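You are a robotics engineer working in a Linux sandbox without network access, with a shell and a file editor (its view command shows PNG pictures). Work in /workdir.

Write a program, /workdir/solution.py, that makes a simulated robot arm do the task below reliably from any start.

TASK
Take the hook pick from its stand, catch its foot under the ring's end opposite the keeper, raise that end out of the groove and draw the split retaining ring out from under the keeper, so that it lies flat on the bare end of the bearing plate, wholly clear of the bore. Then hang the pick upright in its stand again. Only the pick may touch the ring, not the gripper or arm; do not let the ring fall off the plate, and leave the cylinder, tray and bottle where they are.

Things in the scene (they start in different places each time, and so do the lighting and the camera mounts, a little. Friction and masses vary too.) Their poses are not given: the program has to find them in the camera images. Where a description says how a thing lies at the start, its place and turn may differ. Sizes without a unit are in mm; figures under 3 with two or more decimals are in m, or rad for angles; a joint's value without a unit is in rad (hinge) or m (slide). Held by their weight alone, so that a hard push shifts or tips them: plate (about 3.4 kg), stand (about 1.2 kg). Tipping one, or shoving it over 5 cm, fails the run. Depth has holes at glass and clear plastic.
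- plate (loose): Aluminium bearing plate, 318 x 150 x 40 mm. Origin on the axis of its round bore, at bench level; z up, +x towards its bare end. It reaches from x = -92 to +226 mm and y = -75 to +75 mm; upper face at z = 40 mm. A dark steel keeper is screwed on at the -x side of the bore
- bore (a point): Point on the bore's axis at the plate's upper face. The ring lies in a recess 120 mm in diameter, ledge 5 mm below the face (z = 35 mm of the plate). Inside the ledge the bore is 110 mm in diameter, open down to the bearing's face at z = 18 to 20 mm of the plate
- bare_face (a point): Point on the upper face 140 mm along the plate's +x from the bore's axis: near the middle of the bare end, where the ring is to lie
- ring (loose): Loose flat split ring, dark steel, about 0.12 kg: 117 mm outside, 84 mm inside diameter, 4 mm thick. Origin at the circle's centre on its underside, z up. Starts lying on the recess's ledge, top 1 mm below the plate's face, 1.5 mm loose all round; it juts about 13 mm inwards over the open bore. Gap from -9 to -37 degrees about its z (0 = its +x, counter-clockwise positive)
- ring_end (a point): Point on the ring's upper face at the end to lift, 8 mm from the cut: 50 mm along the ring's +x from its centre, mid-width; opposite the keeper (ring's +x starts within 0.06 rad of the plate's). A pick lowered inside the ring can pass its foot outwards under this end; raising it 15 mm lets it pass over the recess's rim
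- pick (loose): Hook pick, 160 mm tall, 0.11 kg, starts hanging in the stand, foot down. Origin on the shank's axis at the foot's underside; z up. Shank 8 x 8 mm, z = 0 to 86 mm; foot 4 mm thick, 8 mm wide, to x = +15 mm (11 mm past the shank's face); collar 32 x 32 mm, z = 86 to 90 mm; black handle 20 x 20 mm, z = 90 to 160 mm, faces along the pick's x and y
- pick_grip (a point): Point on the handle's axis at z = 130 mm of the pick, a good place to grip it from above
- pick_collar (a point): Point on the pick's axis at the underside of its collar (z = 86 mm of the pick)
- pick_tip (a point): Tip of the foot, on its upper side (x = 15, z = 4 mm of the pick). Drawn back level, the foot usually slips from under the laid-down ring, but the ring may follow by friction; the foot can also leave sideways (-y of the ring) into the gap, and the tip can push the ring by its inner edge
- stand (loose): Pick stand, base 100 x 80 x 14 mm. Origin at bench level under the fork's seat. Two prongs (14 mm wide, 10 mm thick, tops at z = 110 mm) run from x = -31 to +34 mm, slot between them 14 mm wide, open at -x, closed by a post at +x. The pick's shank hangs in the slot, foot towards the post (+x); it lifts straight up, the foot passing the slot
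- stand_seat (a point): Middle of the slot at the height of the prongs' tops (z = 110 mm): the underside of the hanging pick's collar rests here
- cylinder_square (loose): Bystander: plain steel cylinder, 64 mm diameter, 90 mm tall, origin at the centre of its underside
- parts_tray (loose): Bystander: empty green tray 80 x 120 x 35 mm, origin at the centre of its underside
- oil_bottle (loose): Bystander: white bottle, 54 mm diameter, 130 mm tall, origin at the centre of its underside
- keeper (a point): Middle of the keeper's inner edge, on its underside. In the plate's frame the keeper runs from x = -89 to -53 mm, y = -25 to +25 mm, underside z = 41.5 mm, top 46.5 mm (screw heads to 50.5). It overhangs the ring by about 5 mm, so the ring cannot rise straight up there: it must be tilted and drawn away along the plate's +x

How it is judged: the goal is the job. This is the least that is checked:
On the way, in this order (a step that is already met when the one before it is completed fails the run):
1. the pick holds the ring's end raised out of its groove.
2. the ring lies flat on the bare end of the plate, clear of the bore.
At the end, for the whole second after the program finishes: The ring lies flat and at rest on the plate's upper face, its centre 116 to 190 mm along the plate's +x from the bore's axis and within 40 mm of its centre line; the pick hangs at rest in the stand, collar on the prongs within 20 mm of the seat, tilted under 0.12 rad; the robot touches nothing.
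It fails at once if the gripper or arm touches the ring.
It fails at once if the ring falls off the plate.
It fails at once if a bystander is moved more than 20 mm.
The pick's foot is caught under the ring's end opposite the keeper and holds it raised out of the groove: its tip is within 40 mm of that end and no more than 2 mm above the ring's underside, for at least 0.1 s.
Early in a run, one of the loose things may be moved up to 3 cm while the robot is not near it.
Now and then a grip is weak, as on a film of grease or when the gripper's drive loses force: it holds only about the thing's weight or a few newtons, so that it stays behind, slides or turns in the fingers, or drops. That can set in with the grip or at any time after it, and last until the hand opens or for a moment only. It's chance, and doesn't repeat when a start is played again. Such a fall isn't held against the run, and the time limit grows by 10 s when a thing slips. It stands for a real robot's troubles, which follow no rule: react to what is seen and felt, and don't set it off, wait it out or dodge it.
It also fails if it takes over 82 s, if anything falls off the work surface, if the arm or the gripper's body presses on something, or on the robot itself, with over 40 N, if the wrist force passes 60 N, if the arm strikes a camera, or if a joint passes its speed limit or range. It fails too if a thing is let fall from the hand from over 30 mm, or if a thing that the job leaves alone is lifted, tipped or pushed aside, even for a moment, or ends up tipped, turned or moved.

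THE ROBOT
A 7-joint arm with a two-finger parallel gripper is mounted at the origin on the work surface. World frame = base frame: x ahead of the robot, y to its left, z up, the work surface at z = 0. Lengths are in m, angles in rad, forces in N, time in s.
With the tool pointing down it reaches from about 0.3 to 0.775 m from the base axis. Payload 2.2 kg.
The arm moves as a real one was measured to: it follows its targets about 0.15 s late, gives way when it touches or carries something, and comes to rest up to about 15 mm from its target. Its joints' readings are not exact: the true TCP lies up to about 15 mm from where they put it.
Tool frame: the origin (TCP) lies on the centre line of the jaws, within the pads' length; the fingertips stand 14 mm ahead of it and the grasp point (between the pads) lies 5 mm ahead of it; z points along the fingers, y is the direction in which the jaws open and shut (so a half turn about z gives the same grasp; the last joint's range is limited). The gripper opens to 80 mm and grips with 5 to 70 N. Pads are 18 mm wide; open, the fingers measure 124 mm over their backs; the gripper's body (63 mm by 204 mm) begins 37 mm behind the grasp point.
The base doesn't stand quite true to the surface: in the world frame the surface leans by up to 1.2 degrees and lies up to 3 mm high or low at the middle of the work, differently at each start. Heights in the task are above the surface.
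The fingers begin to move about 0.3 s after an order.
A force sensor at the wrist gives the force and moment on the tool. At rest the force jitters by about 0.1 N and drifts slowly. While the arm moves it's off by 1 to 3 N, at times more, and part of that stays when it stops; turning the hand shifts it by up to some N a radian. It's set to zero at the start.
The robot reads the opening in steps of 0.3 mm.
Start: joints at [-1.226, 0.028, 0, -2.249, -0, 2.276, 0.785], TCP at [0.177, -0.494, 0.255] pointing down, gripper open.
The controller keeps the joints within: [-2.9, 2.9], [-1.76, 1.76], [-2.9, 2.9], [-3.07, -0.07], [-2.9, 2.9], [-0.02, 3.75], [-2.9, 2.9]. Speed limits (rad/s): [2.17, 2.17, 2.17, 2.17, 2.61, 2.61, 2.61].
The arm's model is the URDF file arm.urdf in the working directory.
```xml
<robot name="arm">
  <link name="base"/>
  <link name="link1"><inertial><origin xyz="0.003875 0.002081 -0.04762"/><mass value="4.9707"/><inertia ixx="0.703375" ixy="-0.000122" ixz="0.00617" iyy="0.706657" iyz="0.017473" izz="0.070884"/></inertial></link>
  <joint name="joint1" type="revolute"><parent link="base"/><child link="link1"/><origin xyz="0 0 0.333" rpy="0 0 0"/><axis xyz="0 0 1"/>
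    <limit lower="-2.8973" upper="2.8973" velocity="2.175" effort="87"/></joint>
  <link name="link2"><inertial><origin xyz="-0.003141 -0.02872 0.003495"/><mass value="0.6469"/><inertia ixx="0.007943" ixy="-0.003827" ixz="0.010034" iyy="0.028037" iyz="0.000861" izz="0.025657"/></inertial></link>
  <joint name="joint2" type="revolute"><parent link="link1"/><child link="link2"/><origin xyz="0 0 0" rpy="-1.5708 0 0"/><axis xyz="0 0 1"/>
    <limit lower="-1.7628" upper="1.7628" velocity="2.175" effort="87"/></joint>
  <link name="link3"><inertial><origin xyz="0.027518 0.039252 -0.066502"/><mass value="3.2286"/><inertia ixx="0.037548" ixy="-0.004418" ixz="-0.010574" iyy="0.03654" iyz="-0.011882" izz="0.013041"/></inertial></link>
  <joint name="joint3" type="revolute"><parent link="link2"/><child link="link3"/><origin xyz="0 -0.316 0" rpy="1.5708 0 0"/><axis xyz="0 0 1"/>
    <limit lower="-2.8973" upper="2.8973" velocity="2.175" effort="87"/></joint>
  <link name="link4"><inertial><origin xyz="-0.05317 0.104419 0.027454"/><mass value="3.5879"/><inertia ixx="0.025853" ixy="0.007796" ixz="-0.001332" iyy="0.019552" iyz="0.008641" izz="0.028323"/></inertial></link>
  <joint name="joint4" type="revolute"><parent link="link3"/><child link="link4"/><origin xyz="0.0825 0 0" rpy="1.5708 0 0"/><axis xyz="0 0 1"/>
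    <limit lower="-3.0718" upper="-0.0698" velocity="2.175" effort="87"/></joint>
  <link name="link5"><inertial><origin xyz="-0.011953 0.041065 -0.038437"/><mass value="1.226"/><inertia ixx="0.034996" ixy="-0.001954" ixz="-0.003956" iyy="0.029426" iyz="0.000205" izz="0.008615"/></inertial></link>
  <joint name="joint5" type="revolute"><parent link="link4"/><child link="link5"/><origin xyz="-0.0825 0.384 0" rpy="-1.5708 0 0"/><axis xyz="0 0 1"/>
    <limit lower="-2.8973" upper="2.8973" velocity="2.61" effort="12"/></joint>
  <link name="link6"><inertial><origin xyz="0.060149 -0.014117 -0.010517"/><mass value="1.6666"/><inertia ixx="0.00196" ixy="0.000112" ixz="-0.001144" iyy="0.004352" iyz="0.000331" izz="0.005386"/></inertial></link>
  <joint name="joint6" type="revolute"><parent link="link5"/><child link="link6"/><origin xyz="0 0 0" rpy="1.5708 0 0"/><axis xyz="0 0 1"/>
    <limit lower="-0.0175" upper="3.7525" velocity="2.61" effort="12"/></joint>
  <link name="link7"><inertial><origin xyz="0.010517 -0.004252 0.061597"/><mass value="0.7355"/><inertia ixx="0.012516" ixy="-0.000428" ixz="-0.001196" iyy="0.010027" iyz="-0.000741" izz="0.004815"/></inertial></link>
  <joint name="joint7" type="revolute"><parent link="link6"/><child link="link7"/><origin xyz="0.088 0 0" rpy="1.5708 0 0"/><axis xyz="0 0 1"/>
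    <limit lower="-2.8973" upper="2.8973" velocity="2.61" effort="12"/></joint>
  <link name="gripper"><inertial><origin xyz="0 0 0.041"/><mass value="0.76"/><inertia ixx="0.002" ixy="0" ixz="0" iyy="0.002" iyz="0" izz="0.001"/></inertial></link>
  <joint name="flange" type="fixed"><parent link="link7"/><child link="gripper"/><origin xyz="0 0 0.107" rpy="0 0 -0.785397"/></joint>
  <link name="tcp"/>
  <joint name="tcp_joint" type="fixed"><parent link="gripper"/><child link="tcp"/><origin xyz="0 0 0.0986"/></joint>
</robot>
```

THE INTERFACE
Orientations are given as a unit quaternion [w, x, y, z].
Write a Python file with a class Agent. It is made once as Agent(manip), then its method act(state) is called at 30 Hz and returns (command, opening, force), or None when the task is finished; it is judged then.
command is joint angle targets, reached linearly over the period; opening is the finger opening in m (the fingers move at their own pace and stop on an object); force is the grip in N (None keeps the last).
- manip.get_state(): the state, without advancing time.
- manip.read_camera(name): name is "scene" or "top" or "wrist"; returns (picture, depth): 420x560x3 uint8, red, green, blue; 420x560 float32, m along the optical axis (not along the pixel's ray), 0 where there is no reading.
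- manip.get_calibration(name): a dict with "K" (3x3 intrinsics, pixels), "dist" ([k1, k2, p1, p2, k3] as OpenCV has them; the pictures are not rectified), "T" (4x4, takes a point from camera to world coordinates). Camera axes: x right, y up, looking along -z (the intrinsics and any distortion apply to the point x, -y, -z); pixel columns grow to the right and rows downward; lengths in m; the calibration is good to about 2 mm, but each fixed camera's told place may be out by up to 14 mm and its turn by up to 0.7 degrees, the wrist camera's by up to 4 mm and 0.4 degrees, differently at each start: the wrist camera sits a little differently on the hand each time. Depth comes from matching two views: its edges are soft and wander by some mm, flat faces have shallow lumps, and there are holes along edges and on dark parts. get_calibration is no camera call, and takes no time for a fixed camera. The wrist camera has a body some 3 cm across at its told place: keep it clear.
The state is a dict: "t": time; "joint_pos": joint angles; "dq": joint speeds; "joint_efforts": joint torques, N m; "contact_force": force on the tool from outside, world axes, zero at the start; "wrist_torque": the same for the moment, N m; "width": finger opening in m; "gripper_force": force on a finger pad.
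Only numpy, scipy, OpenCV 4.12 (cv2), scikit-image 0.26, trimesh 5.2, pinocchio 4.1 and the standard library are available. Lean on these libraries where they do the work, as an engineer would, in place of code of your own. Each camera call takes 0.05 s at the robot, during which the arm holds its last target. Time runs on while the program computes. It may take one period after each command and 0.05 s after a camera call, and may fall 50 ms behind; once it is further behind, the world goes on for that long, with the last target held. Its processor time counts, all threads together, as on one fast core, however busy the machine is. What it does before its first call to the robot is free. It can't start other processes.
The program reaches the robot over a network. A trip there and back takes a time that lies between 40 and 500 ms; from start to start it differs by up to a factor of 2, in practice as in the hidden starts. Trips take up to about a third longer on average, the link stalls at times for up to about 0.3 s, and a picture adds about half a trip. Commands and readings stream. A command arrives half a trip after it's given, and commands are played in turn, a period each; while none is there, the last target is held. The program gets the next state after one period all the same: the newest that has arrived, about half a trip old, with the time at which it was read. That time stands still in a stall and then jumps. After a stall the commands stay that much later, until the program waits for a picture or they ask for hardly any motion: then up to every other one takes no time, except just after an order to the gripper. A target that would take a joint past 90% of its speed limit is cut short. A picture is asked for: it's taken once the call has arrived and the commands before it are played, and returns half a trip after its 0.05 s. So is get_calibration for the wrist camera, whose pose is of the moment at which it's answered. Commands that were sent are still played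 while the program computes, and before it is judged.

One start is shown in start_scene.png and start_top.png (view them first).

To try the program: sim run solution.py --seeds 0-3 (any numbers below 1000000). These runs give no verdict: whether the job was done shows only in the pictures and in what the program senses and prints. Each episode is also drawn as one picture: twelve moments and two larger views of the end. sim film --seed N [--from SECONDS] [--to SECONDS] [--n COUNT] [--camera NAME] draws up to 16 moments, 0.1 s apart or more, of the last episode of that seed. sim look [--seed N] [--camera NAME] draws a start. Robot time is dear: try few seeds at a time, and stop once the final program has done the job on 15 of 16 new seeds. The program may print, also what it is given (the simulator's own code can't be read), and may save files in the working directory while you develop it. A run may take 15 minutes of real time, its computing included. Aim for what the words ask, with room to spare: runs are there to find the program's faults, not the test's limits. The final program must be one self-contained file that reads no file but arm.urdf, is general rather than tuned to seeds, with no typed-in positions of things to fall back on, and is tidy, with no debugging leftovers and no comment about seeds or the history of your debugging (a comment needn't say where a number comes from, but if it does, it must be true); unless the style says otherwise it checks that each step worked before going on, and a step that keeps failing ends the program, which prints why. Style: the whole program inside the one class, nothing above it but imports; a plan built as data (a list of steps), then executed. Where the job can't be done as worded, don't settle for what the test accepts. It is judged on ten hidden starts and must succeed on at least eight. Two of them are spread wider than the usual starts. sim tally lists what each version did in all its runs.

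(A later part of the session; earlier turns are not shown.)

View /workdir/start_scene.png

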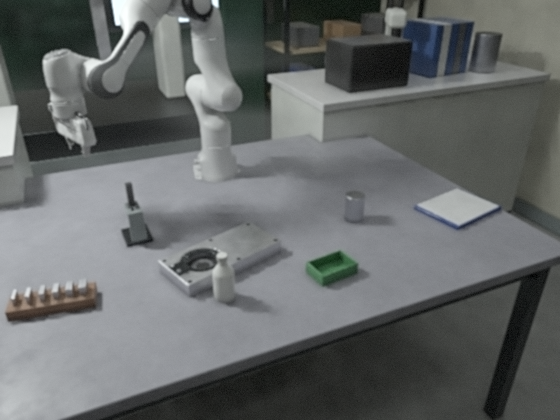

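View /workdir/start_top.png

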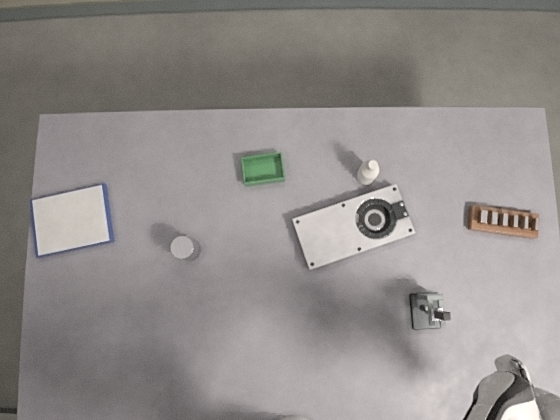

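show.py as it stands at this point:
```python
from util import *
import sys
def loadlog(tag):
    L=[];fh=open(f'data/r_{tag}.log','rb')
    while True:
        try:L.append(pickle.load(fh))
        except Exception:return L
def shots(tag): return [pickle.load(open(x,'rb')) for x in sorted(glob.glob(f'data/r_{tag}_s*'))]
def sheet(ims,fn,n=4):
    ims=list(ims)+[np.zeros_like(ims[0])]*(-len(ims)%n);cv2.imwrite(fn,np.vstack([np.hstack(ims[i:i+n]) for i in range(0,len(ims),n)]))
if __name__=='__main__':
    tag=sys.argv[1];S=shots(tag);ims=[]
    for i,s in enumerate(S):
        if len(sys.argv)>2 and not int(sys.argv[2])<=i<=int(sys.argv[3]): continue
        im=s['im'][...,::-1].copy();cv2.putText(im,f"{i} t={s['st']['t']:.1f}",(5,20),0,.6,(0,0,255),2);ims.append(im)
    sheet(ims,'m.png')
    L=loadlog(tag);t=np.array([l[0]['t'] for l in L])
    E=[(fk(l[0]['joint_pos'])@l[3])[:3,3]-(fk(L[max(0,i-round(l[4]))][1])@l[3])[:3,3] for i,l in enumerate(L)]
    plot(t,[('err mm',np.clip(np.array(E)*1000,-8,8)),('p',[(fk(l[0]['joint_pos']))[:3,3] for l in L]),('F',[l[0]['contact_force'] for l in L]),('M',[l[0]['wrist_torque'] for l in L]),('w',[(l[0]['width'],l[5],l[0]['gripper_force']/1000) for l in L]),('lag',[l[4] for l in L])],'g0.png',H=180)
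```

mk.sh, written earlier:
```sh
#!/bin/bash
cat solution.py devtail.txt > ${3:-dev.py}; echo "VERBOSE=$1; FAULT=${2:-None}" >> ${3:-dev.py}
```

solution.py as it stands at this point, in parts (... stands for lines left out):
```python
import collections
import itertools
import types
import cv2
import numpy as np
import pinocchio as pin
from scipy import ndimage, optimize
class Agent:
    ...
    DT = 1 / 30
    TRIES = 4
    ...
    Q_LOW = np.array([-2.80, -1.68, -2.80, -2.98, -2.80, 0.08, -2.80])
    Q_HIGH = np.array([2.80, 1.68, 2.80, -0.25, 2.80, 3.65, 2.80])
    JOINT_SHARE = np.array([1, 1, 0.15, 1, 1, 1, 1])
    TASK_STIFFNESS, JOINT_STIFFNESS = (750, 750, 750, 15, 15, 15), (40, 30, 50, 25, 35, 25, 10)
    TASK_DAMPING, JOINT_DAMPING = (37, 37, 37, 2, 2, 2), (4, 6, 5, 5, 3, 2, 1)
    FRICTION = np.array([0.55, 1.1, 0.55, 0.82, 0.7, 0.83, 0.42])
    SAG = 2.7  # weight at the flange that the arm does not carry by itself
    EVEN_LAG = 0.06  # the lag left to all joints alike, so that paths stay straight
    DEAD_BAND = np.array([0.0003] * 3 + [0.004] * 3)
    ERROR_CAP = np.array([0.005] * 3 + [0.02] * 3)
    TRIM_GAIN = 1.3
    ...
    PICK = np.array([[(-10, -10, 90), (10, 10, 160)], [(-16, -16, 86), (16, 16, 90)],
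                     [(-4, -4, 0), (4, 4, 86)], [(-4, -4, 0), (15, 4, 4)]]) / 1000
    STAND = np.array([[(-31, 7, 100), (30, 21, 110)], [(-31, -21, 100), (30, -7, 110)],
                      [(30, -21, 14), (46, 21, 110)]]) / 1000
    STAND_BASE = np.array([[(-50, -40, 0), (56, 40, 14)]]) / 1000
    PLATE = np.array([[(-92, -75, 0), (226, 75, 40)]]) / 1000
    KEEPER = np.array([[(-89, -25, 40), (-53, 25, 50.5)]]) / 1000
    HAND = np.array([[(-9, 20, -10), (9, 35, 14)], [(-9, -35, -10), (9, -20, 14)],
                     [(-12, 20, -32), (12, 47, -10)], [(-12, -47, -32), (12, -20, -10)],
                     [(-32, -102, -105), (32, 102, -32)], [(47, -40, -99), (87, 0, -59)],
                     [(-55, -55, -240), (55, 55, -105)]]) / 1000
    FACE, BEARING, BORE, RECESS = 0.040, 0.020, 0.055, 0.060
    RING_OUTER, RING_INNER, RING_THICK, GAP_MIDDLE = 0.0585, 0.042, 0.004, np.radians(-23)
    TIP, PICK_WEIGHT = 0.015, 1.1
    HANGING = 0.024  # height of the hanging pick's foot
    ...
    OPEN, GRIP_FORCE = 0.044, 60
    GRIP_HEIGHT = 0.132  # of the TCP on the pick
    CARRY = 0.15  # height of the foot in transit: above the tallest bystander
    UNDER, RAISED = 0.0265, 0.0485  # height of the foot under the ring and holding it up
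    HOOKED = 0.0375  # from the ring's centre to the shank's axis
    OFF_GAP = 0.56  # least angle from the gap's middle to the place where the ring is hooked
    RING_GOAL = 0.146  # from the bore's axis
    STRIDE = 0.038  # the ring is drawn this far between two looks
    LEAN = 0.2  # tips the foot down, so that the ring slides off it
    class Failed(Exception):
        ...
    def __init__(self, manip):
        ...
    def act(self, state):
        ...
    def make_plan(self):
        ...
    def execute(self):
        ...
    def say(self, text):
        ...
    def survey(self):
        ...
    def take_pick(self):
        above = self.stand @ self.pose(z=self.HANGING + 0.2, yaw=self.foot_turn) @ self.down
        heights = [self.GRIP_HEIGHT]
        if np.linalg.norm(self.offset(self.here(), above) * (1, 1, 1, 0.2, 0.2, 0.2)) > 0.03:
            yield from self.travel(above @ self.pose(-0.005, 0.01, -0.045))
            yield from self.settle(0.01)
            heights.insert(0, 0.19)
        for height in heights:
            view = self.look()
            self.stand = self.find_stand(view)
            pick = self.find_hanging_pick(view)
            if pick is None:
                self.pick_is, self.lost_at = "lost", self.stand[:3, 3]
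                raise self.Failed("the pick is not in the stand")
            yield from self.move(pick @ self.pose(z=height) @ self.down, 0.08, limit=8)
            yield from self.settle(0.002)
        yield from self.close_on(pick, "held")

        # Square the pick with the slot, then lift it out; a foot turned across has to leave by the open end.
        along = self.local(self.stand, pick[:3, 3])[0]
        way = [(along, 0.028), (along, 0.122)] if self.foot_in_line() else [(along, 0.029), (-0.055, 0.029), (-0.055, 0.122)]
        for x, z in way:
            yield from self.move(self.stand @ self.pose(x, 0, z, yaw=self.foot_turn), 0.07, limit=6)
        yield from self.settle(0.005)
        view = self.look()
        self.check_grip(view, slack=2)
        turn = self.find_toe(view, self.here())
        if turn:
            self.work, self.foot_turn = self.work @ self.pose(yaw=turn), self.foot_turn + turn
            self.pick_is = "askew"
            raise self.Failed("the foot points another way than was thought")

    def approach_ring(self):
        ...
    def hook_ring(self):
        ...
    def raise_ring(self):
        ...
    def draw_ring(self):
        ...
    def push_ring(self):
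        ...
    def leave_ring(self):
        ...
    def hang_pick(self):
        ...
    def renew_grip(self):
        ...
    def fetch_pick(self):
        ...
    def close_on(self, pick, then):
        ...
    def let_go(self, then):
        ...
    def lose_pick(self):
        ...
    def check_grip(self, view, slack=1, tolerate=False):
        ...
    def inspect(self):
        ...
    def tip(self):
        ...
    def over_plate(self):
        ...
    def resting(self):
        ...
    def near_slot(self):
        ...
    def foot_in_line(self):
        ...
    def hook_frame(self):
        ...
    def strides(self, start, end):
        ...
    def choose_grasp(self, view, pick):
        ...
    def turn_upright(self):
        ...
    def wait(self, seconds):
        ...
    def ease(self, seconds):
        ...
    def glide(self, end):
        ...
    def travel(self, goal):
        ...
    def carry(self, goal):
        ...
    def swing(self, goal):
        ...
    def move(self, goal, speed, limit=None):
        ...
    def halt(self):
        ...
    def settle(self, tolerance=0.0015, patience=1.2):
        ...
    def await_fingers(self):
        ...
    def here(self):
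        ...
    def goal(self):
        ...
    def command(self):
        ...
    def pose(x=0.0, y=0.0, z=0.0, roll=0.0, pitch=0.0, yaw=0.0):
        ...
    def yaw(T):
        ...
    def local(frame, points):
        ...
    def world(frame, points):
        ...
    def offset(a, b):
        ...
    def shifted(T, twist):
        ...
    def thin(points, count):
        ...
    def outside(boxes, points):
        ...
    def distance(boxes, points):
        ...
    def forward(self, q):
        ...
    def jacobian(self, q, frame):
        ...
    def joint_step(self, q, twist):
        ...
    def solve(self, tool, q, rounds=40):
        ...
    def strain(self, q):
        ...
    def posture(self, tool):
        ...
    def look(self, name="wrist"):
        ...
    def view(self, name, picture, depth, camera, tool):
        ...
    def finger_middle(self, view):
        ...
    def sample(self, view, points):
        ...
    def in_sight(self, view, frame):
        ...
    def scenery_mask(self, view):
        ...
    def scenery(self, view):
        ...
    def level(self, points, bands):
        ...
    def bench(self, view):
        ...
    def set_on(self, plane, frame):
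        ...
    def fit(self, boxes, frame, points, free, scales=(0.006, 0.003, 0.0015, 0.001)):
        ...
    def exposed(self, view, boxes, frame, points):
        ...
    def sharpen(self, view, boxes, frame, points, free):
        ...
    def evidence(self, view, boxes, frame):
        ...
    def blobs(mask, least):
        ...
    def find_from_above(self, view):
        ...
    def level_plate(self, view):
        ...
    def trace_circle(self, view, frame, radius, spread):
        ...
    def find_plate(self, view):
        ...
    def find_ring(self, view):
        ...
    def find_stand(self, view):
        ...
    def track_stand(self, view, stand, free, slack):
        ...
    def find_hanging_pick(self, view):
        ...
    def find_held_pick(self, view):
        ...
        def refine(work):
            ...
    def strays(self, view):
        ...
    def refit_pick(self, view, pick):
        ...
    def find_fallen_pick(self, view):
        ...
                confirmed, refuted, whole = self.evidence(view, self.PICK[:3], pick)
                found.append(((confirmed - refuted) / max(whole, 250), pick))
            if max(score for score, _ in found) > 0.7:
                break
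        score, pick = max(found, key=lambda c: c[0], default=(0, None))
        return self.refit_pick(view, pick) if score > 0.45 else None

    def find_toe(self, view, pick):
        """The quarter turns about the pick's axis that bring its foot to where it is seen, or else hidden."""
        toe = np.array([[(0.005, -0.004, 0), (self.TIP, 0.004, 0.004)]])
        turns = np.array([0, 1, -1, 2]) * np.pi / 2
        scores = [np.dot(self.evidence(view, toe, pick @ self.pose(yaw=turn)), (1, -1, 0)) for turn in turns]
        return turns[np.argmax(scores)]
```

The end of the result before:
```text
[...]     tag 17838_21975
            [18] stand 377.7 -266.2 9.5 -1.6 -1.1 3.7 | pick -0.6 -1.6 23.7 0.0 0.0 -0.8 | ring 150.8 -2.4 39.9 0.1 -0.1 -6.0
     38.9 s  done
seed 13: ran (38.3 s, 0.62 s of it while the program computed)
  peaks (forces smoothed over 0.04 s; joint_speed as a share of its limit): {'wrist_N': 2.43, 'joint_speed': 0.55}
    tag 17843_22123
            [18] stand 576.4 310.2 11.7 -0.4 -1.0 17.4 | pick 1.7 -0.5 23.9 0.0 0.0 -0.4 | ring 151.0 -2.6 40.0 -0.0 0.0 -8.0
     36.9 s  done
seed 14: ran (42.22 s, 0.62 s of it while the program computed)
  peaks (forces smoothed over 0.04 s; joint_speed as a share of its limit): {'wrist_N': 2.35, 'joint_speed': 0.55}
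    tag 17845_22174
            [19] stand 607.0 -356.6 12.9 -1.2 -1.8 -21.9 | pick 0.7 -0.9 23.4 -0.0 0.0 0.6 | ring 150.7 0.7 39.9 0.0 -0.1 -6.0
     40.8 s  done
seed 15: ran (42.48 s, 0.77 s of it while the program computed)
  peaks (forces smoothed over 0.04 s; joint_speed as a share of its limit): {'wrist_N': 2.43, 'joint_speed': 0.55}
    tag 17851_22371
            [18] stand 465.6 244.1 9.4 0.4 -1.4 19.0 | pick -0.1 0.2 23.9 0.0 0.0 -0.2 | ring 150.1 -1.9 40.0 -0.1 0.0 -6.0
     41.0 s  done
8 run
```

```bash
cd /workdir; cat > gf.py <<'E'
from show import *
for fn in sorted(glob.glob('data/r_*.log')):
    L=loadlog(fn[7:-4]);g=np.array([(l[0]['t'],l[0]['gripper_force'],l[0]['width'],l[5]) for l in L]);k=(g[:,3]==0)&(g[:,2]<.0205)&(g[:,2]>.015)
    k=k&np.roll(k,3);low=g[k&(g[:,1]<55)]
    if len(low):print(fn,len(low),low[0,:3],low[-1,:3],np.median(low[:,1]))
E
python3 gf.py
python3 - <<'E'
s=open('solution.py').read()
s=s.replace("turn = self.find_toe(view, self.here())","turn = self.find_toe(view, self.here(), doubt=0.25)").replace("def find_toe(self, view, pick):","def find_toe(self, view, pick, doubt=1.0):").replace("(1, -1, 0)) for turn","(1, -doubt, 0)) for turn")
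open('solution.py','w').write(s)
E
./mk.sh 1 "('hang_pick',1.6,0.024,0.4)" d1.py; ./mk.sh 1 "('draw_ring',2.0,0.0199,99)" d2.py; ./mk.sh 1 "('raise_ring',0.0,0.0205,1.0)" d3.py; ./mk.sh 1 "('approach_ring',0.9,0.024,0.4)" d4.py
(sim run d1.py --seeds 16; sim run d2.py --seeds 17; sim run d3.py --seeds 18; sim run d4.py --seeds 19) | cut -c1-150
```

```text
data/r_16993_12300.log 9 [12.0917  4.9946  0.0198] [12.3667  4.9912  0.0198] 4.9913763999938965
data/r_17219_14496.log 409 [13.7917  4.8263  0.0202] [30.1583  4.9998  0.0198] 4.999719187617302
data/r_17471_17028.log 200 [17.2417  4.9941  0.0198] [25.1167  0.      0.0205] 0.0
seed 16: ran (38.07 s, 1.57 s of it while the program computed)
  peaks (forces smoothed over 0.04 s; joint_speed as a share of its limit): {'wrist_N': 2.34, 'joint_speed': 0.61}
  printed:
    tag 17978_30853
      0.0 s  survey
      0.2 s  take_pick
            [1] stand 382.3 434.0 9.9 -0.4 -1.0 9.4 | pick -2.1 -0.7 23.6 0.0 0.0 -1.1 | ring 0.0 0.0 35.0 0.0 -0.0 0.0
            [2] stand 380.6 434.0 9.2 -0.4 -1.0 11.0 | pick -1.4 -0.9 23.7 0.0 0.0 -1.7 | ring 0.0 0.0 35.0 0.0 -0.0 0.0
     10.2 s  approach_ring
            [4] seated ring -0.0 0.0 35.0 0.0 0.2 1.0 | foot -2.8 9.0 88.2 0.7 -1.6 9.5 | work -1.1 0.6 133.2 180.0 -0.4 0.0
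            [5] seated ring -0.0 0.0 35.1 0.1 0.1 3.0 | foot 16.1 2.2 54.4 -0.1 0.0 10.6 | work -1.1 0.8 133.2 180.0 -0.3 0.0
     15.9 s  hook_ring
            [6] hooked ring 0.0 0.0 34.9 -0.0 -0.1 3.0 | foot 36.9 7.3 28.4 -0.1 -0.0 12.4 | work -1.2 0.8 133.2 180.0 -0.3 0.0
     18.2 s  raise_ring
            [7] hooked ring 3.3 0.5 45.1 1.2 -9.9 3.7 | foot 36.2 7.3 48.0 -0.2 -0.1 12.4 | work -1.1 0.9 133.2 180.0 -0.2 0.0
     19.5 s  draw_ring
            [8] hooked ring 38.4 1.2 42.7 0.3 -12.6 -0.1 | foot 72.8 5.5 47.7 -0.2 0.1 12.4 | work -1.3 0.9 133.2 180.0 -0.3 0.0
     22.3 s  draw_ring failed: the ring is not in sight
     22.4 s  draw_ring
     23.8 s  draw_ring failed: the ring is not in sight
     23.8 s  draw_ring
            [11] hooked ring 152.7 -2.2 44.6 0.5 -4.5 -4.0 | foot 184.9 -1.1 45.5 0.1 11.3 12.9 | work -1.3 0.9 133.2 180.0 -0.3 0.0
     25.5 s  leave_ring
            [12] hooked ring 152.7 -2.2 44.6 0.5 -4.5 -4.0 | foot 184.8 -1.1 45.5 0.1 11.3 12.9 | work -1.3 0.9 133.3 180.0 -0.3 0.0
            [13] placed ring 152.7 -2.5 40.0 0.0 0.1 -5.0 | foot 160.6 -7.5 44.9 -0.3 11.5 12.7 | work -1.4 0.9 133.3 180.0 -0.4 0.0
            [14] placed ring 149.7 -2.9 40.0 -0.0 0.2 -5.0 | foot 153.8 -1.7 77.2 0.0 -0.3 13.3 | work -1.2 1.0 133.3 180.0 -0.3 0.0
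     28.5 s  hang_pick
       FAULT ('hang_pick', 1.6, 0.024, 0.4) 30.0833
     31.1 s  hang_pick failed: the pick has left the fingers
     31.6 s  fetch_pick
     33.2 s  fetch_pick failed: there is no room to grip the fallen pick
     33.5 s  fetch_pick
            [16] stand 384.4 428.7 7.3 -0.8 -1.1 10.0 | pick None | ring 149.7 -2.9 40.0 -0.0 0.2 -5.0
     34.7 s  fetch_pick failed: there is no room to grip the fallen pick
     35.1 s  fetch_pick
            [17] stand 384.4 428.5 7.2 -0.8 -1.1 10.1 | pick None | ring 149.7 -2.9 40.0 -0.0 0.2 -5.0
     35.5 s  fetch_pick failed: there is no room to grip the fallen pick
     35.9 s  fetch_pick
            [18] stand 384.4 428.5 7.3 -0.8 -1.1 9.8 | pick None | ring 149.7 -2.9 40.0 -0.0 0.2 -5.0
     36.4 s  fetch_pick failed: there is no room to grip the fallen pick
     36.4 s  giving up: this step keeps failing
seed 16 drawn, picture: /workdir/pics/film_23_16.png
1 run
seed 17: ran (36.23 s, 0.72 s of it while the program computed)
  peaks (forces smoothed over 0.04 s; joint_speed as a share of its limit): {'wrist_N': 2.54, 'joint_speed': 0.42}
  printed:
    tag 18097_32377
      0.0 s  survey
      0.2 s  take_pick
            [1] stand 504.6 -274.7 6.4 -0.6 -0.8 5.6 | pick -3.0 -0.4 23.7 0.0 0.0 -1.4 | ring 0.0 0.0 35.0 0.0 -0.0 0.0
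            [2] stand 503.5 -273.5 5.9 -0.6 -0.8 6.2 | pick -1.8 -0.2 23.7 0.0 0.0 -2.2 | ring 0.0 0.0 35.0 0.0 -0.0 0.0
      8.9 s  approach_ring
            [4] seated ring 0.0 0.0 34.9 0.0 -0.1 1.0 | foot 21.8 22.8 85.1 1.5 -0.4 8.8 | work -0.5 0.5 133.5 -180.0 -0.3 0.0
            [5] seated ring -0.0 -0.0 35.1 -0.1 0.0 1.0 | foot 15.2 -0.1 53.7 -0.4 0.0 10.1 | work -0.3 0.5 133.5 -180.0 -0.3 0.0
     13.0 s  hook_ring
            [6] hooked ring 0.0 0.0 34.9 0.0 -0.1 3.0 | foot 37.6 6.1 27.1 -0.0 -0.1 10.4 | work -0.3 0.6 133.5 -180.0 -0.3 0.0
     15.5 s  raise_ring
            [7] hooked ring 1.8 2.6 45.2 0.5 -10.1 2.9 | foot 37.6 7.8 48.6 -0.2 -0.0 12.0 | work -0.2 0.7 133.5 -180.0 -0.3 0.0
     16.7 s  draw_ring
            [8] hooked ring 39.4 6.1 42.9 2.2 -12.5 -2.4 | foot 74.2 6.3 47.9 -0.1 -0.1 12.4 | work -0.2 0.7 133.4 -180.0 -0.3 0.0
       FAULT ('draw_ring', 2.0, 0.0199, 99) 18.7583
            [9] hooked ring 74.9 3.3 45.2 0.9 -9.2 -2.1 | foot 110.3 3.8 48.0 -0.2 0.1 12.4 | work -0.7 0.8 133.3 -180.0 -0.5 0.0
            [10] hooked ring 111.2 1.2 46.4 0.5 -7.2 -2.0 | foot 146.7 1.6 47.8 -0.2 0.2 12.4 | work -0.9 0.9 133.3 -180.0 -0.6 0.0
            [11] hooked ring 154.4 -0.5 44.8 0.0 -4.7 -2.0 | foot 184.3 -1.0 46.4 -0.0 11.5 12.2 | work -0.9 0.9 133.4 -180.0 -0.6 0.0
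     22.4 s  leave_ring
            [12] hooked ring 154.5 -0.4 44.8 0.0 -4.7 -3.0 | foot 184.0 -1.1 46.6 -0.0 11.6 12.3 | work -1.1 1.0 133.3 -180.0 -0.7 0.0
            [13] placed ring 153.9 -0.4 40.1 -0.1 -0.0 -3.0 | foot 159.4 -7.3 45.3 -0.2 11.5 12.2 | work -1.1 1.0 133.3 -180.0 -0.7 0.0
            [14] placed ring 150.5 0.3 40.0 -0.0 -0.0 -3.0 | foot 155.4 -0.2 76.9 -0.2 -0.4 12.6 | work -1.0 0.9 133.3 -180.0 -0.6 0.0
     25.3 s  hang_pick
            [18] stand 503.4 -273.7 6.2 -0.6 -0.8 5.9 | pick -0.4 -0.1 23.6 0.0 0.0 -0.2 | ring 150.5 0.3 40.0 -0.0 -0.0 -3.0
     34.8 s  done
seed 17 drawn, picture: /workdir/pics/film_24_17.png
1 run
seed 18: ran (71.2 s, 1.81 s of it while the program computed)
  peaks (forces smoothed over 0.04 s; joint_speed as a share of its limit): {'wrist_N': 22.84, 'joint_speed': 0.61}
  printed:
    tag 18209_1494
      0.0 s  survey
      0.2 s  take_pick
            [1] stand 485.5 -285.6 8.3 -1.4 -1.2 12.5 | pick -1.3 0.1 24.0 0.0 0.0 -0.2 | ring 0.0 0.0 35.0 0.0 -0.0 0.0
            [2] stand 485.6 -284.6 8.0 -1.4 -1.2 13.7 | pick -0.9 0.2 24.0 0.0 0.0 -0.0 | ring 0.0 0.0 35.0 0.0 -0.0 0.0
      8.9 s  approach_ring
            [4] seated ring -0.0 0.0 35.0 0.0 0.1 1.0 | foot 21.5 -1.5 84.0 2.1 -0.8 9.9 | work 0.0 0.5 133.5 -180.0 -0.1 0.0
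            [5] seated ring -0.0 0.0 35.1 0.0 0.1 1.0 | foot 14.7 2.8 52.3 0.1 -0.1 10.1 | work 0.3 0.5 133.5 -180.0 -0.0 0.0
     12.8 s  hook_ring
            [6] hooked ring 0.0 0.0 34.9 0.1 -0.0 1.0 | foot 38.4 6.1 25.9 -0.0 0.0 10.4 | work 0.3 0.5 133.5 -180.0 -0.0 0.0
     15.1 s  raise_ring
       FAULT ('raise_ring', 0.0, 0.0205, 1.0) 15.175
     17.1 s  raise_ring failed: the pick is not recognised in the fingers
     17.3 s  fetch_pick
            [10] stand 492.6 -287.6 8.9 -1.5 -1.5 13.3 | pick None | ring 0.0 0.0 34.9 0.1 -0.0 1.0
     30.4 s  leave_ring
     30.4 s  hang_pick
     38.1 s  the pick has slid 4 mm and turned 0.00 rad in the fingers
     39.3 s  the pick has slid 4 mm and turned 0.00 rad in the fingers
            [17] stand 485.9 -284.6 8.3 -1.4 -1.3 12.7 | pick 6.3 -0.5 23.9 -0.0 0.0 1.7 | ring 0.0 0.0 34.9 0.1 -0.0 1.0
     44.4 s  take_pick
            [18] stand 485.9 -284.8 8.2 -1.4 -1.2 13.0 | pick 6.2 -0.4 23.8 0.0 0.0 1.2 | ring 0.0 0.0 34.9 0.1 -0.0 1.0
     48.3 s  take_pick failed: the tool has met something
     48.5 s  approach_ring
            [19] seated ring 0.0 0.0 35.0 0.0 -0.1 1.0 | foot 0.1 -1.3 96.4 0.1 -0.0 10.2 | work -1.2 0.3 133.2 -180.0 -0.3 -0.0
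     51.5 s  approach_ring
            [20] seated ring 0.0 0.0 34.9 0.0 -0.1 1.0 | foot -0.4 -2.0 97.8 -0.1 -0.0 10.4 | work -1.1 0.5 133.3 -180.0 -0.3 -0.0
            [21] seated ring -0.0 0.0 35.0 0.0 0.1 1.0 | foot 13.9 1.9 52.3 0.0 0.1 10.4 | work -1.2 0.6 133.2 -180.0 -0.4 -0.0
     53.0 s  hook_ring
            [22] seated ring 0.0 0.0 35.0 0.0 -0.0 1.0 | foot 30.5 2.6 35.6 -0.8 1.4 10.2 | work -3.1 0.7 133.2 -180.0 -1.2 -0.0
     58.7 s  hook_ring failed: the foot is not under the ring
     59.2 s  approach_ring
            [23] seated ring 0.0 -0.0 35.0 -0.0 -0.0 1.0 | foot 20.1 12.1 38.8 1.2 -0.3 10.0 | work -3.4 0.7 133.0 -180.0 -1.3 -0.0
            [24] seated ring -0.0 -0.0 35.1 -0.0 0.0 1.0 | foot 16.8 2.2 51.3 0.1 -0.1 10.1 | work -3.6 0.8 133.1 -180.0 -1.4 -0.0
     61.2 s  hook_ring
     62.0 s  hook_ring failed: the tool has met something
     62.0 s  approach_ring
            [25] seated ring 0.0 0.0 35.0 0.0 -0.1 1.0 | foot 17.6 2.4 38.7 0.1 -0.4 10.0 | work -3.5 0.8 133.1 -180.0 -1.3 -0.0
            [26] seated ring -0.0 -0.0 35.0 -0.0 0.0 1.0 | foot 16.5 3.4 54.7 0.0 -0.2 10.4 | work -3.7 0.8 133.2 -180.0 -1.4 -0.0
     63.2 s  hook_ring
     63.9 s  hook_ring failed: the tool has met something
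     63.9 s  approach_ring
            [27] seated ring 0.0 -0.0 35.0 -0.0 -0.1 1.0 | foot 18.4 1.4 38.4 -0.2 -0.3 10.3 | work -3.4 0.8 133.2 -180.0 -1.3 -0.0
            [28] seated ring -0.0 -0.0 35.1 -0.0 0.0 1.0 | foot 16.4 2.1 54.3 0.0 -0.1 10.1 | work -3.6 0.8 133.2 -180.0 -1.4 -0.0
     65.3 s  hook_ring
     69.9 s  hook_ring failed: the pick has slid 0 mm and turned 0.04 rad in the fingers
     69.9 s  giving up: this step keeps failing
seed 18 drawn, picture: /workdir/pics/film_25_18.png
1 run
seed 19: ran (73.71 s, 0.73 s of it while the program computed)
  peaks (forces smoothed over 0.04 s; joint_speed as a share of its limit): {'wrist_N': 3.57, 'joint_speed': 0.61}
  printed:
    tag 18456_3841
      0.0 s  survey
      0.3 s  take_pick
            [1] stand 495.2 363.1 10.2 0.7 -2.4 -2.3 | pick -2.5 0.2 23.8 -0.0 0.0 1.6 | ring 0.0 0.0 35.0 0.0 -0.0 0.0
            [2] stand 493.5 364.5 10.1 0.7 -2.3 -2.7 | pick -2.1 -0.2 23.7 0.0 0.0 2.3 | ring 0.0 0.0 35.0 0.0 -0.0 0.0
     10.1 s  approach_ring
       FAULT ('approach_ring', 0.9, 0.024, 0.4) 11.0333
     12.1 s  approach_ring failed: the pick has left the fingers
     12.6 s  fetch_pick
     23.3 s  leave_ring
     23.3 s  hang_pick
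            [11] stand 493.9 364.2 10.1 0.7 -2.3 -3.0 | pick 0.3 -0.4 23.9 0.0 0.0 1.5 | ring 0.0 0.0 35.0 0.0 -0.0 0.0
     37.5 s  take_pick
            [12] stand 493.6 364.3 10.1 0.7 -2.3 -3.0 | pick 0.5 -0.5 23.9 -0.0 -0.0 2.0 | ring 0.0 0.0 35.0 0.0 -0.0 0.0
     42.3 s  approach_ring
            [14] seated ring -0.0 -0.0 35.0 0.0 0.0 2.0 | foot 23.3 -2.5 91.8 1.6 0.2 9.1 | work -2.6 0.2 133.2 -180.0 -0.4 0.0
            [15] seated ring -0.0 0.0 35.0 0.0 0.1 1.0 | foot 13.8 1.9 52.0 0.1 0.1 11.2 | work -2.7 0.2 133.2 -180.0 -0.3 0.0
     47.3 s  hook_ring
            [16] hooked ring -0.0 0.0 35.0 0.1 0.0 1.0 | foot 37.7 6.5 27.2 0.0 0.3 10.4 | work -3.4 0.3 133.2 -180.0 -0.6 0.0
     50.2 s  raise_ring
            [17] hooked ring 3.1 1.2 45.3 0.9 -10.2 1.8 | foot 37.4 6.4 48.8 -0.2 0.1 10.1 | work -3.5 0.4 133.1 -180.0 -0.6 0.0
     51.5 s  draw_ring
            [18] hooked ring 41.4 1.5 43.0 1.5 -12.2 -4.2 | foot 75.1 3.8 47.8 -0.1 0.2 10.3 | work -3.9 0.5 133.1 -180.0 -0.8 0.0
            [19] hooked ring 77.8 1.3 45.2 1.2 -8.7 -5.1 | foot 112.6 3.0 47.6 -0.1 0.1 10.4 | work -3.9 0.5 133.1 -180.0 -0.7 0.0
            [20] hooked ring 114.5 0.1 46.6 0.8 -7.0 -6.1 | foot 149.2 1.5 47.6 -0.1 -0.1 10.3 | work -3.8 0.5 133.1 -180.0 -0.6 0.0
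            [21] hooked ring 153.2 -1.5 45.4 0.7 -5.6 -5.0 | foot 184.7 -0.6 47.5 -0.1 11.3 10.2 | work -3.3 0.5 133.3 -180.0 -0.5 0.0
     58.7 s  leave_ring
            [22] hooked ring 153.7 -1.5 45.6 0.7 -5.6 -5.0 | foot 184.8 -0.5 47.6 -0.1 11.2 10.2 | work -3.1 0.5 133.3 -180.0 -0.4 0.0
            [23] placed ring 153.6 -1.1 39.9 -0.0 -0.0 -6.0 | foot 160.6 -5.4 45.2 -0.2 11.3 10.0 | work -3.1 0.5 133.3 -180.0 -0.4 0.0
            [24] placed ring 152.2 -0.9 39.9 0.0 0.0 -6.0 | foot 151.3 -0.8 77.3 -0.2 -0.1 10.3 | work -3.2 0.4 133.3 -180.0 -0.4 0.0
     61.8 s  hang_pick
            [28] stand 493.9 364.5 10.0 0.7 -2.3 -2.5 | pick 2.8 -0.1 23.9 0.0 0.0 -1.0 | ring 152.2 -0.9 39.9 0.0 0.0 -6.0
     72.3 s  done
seed 19 drawn, picture: /workdir/pics/film_26_19.png
1 run
```

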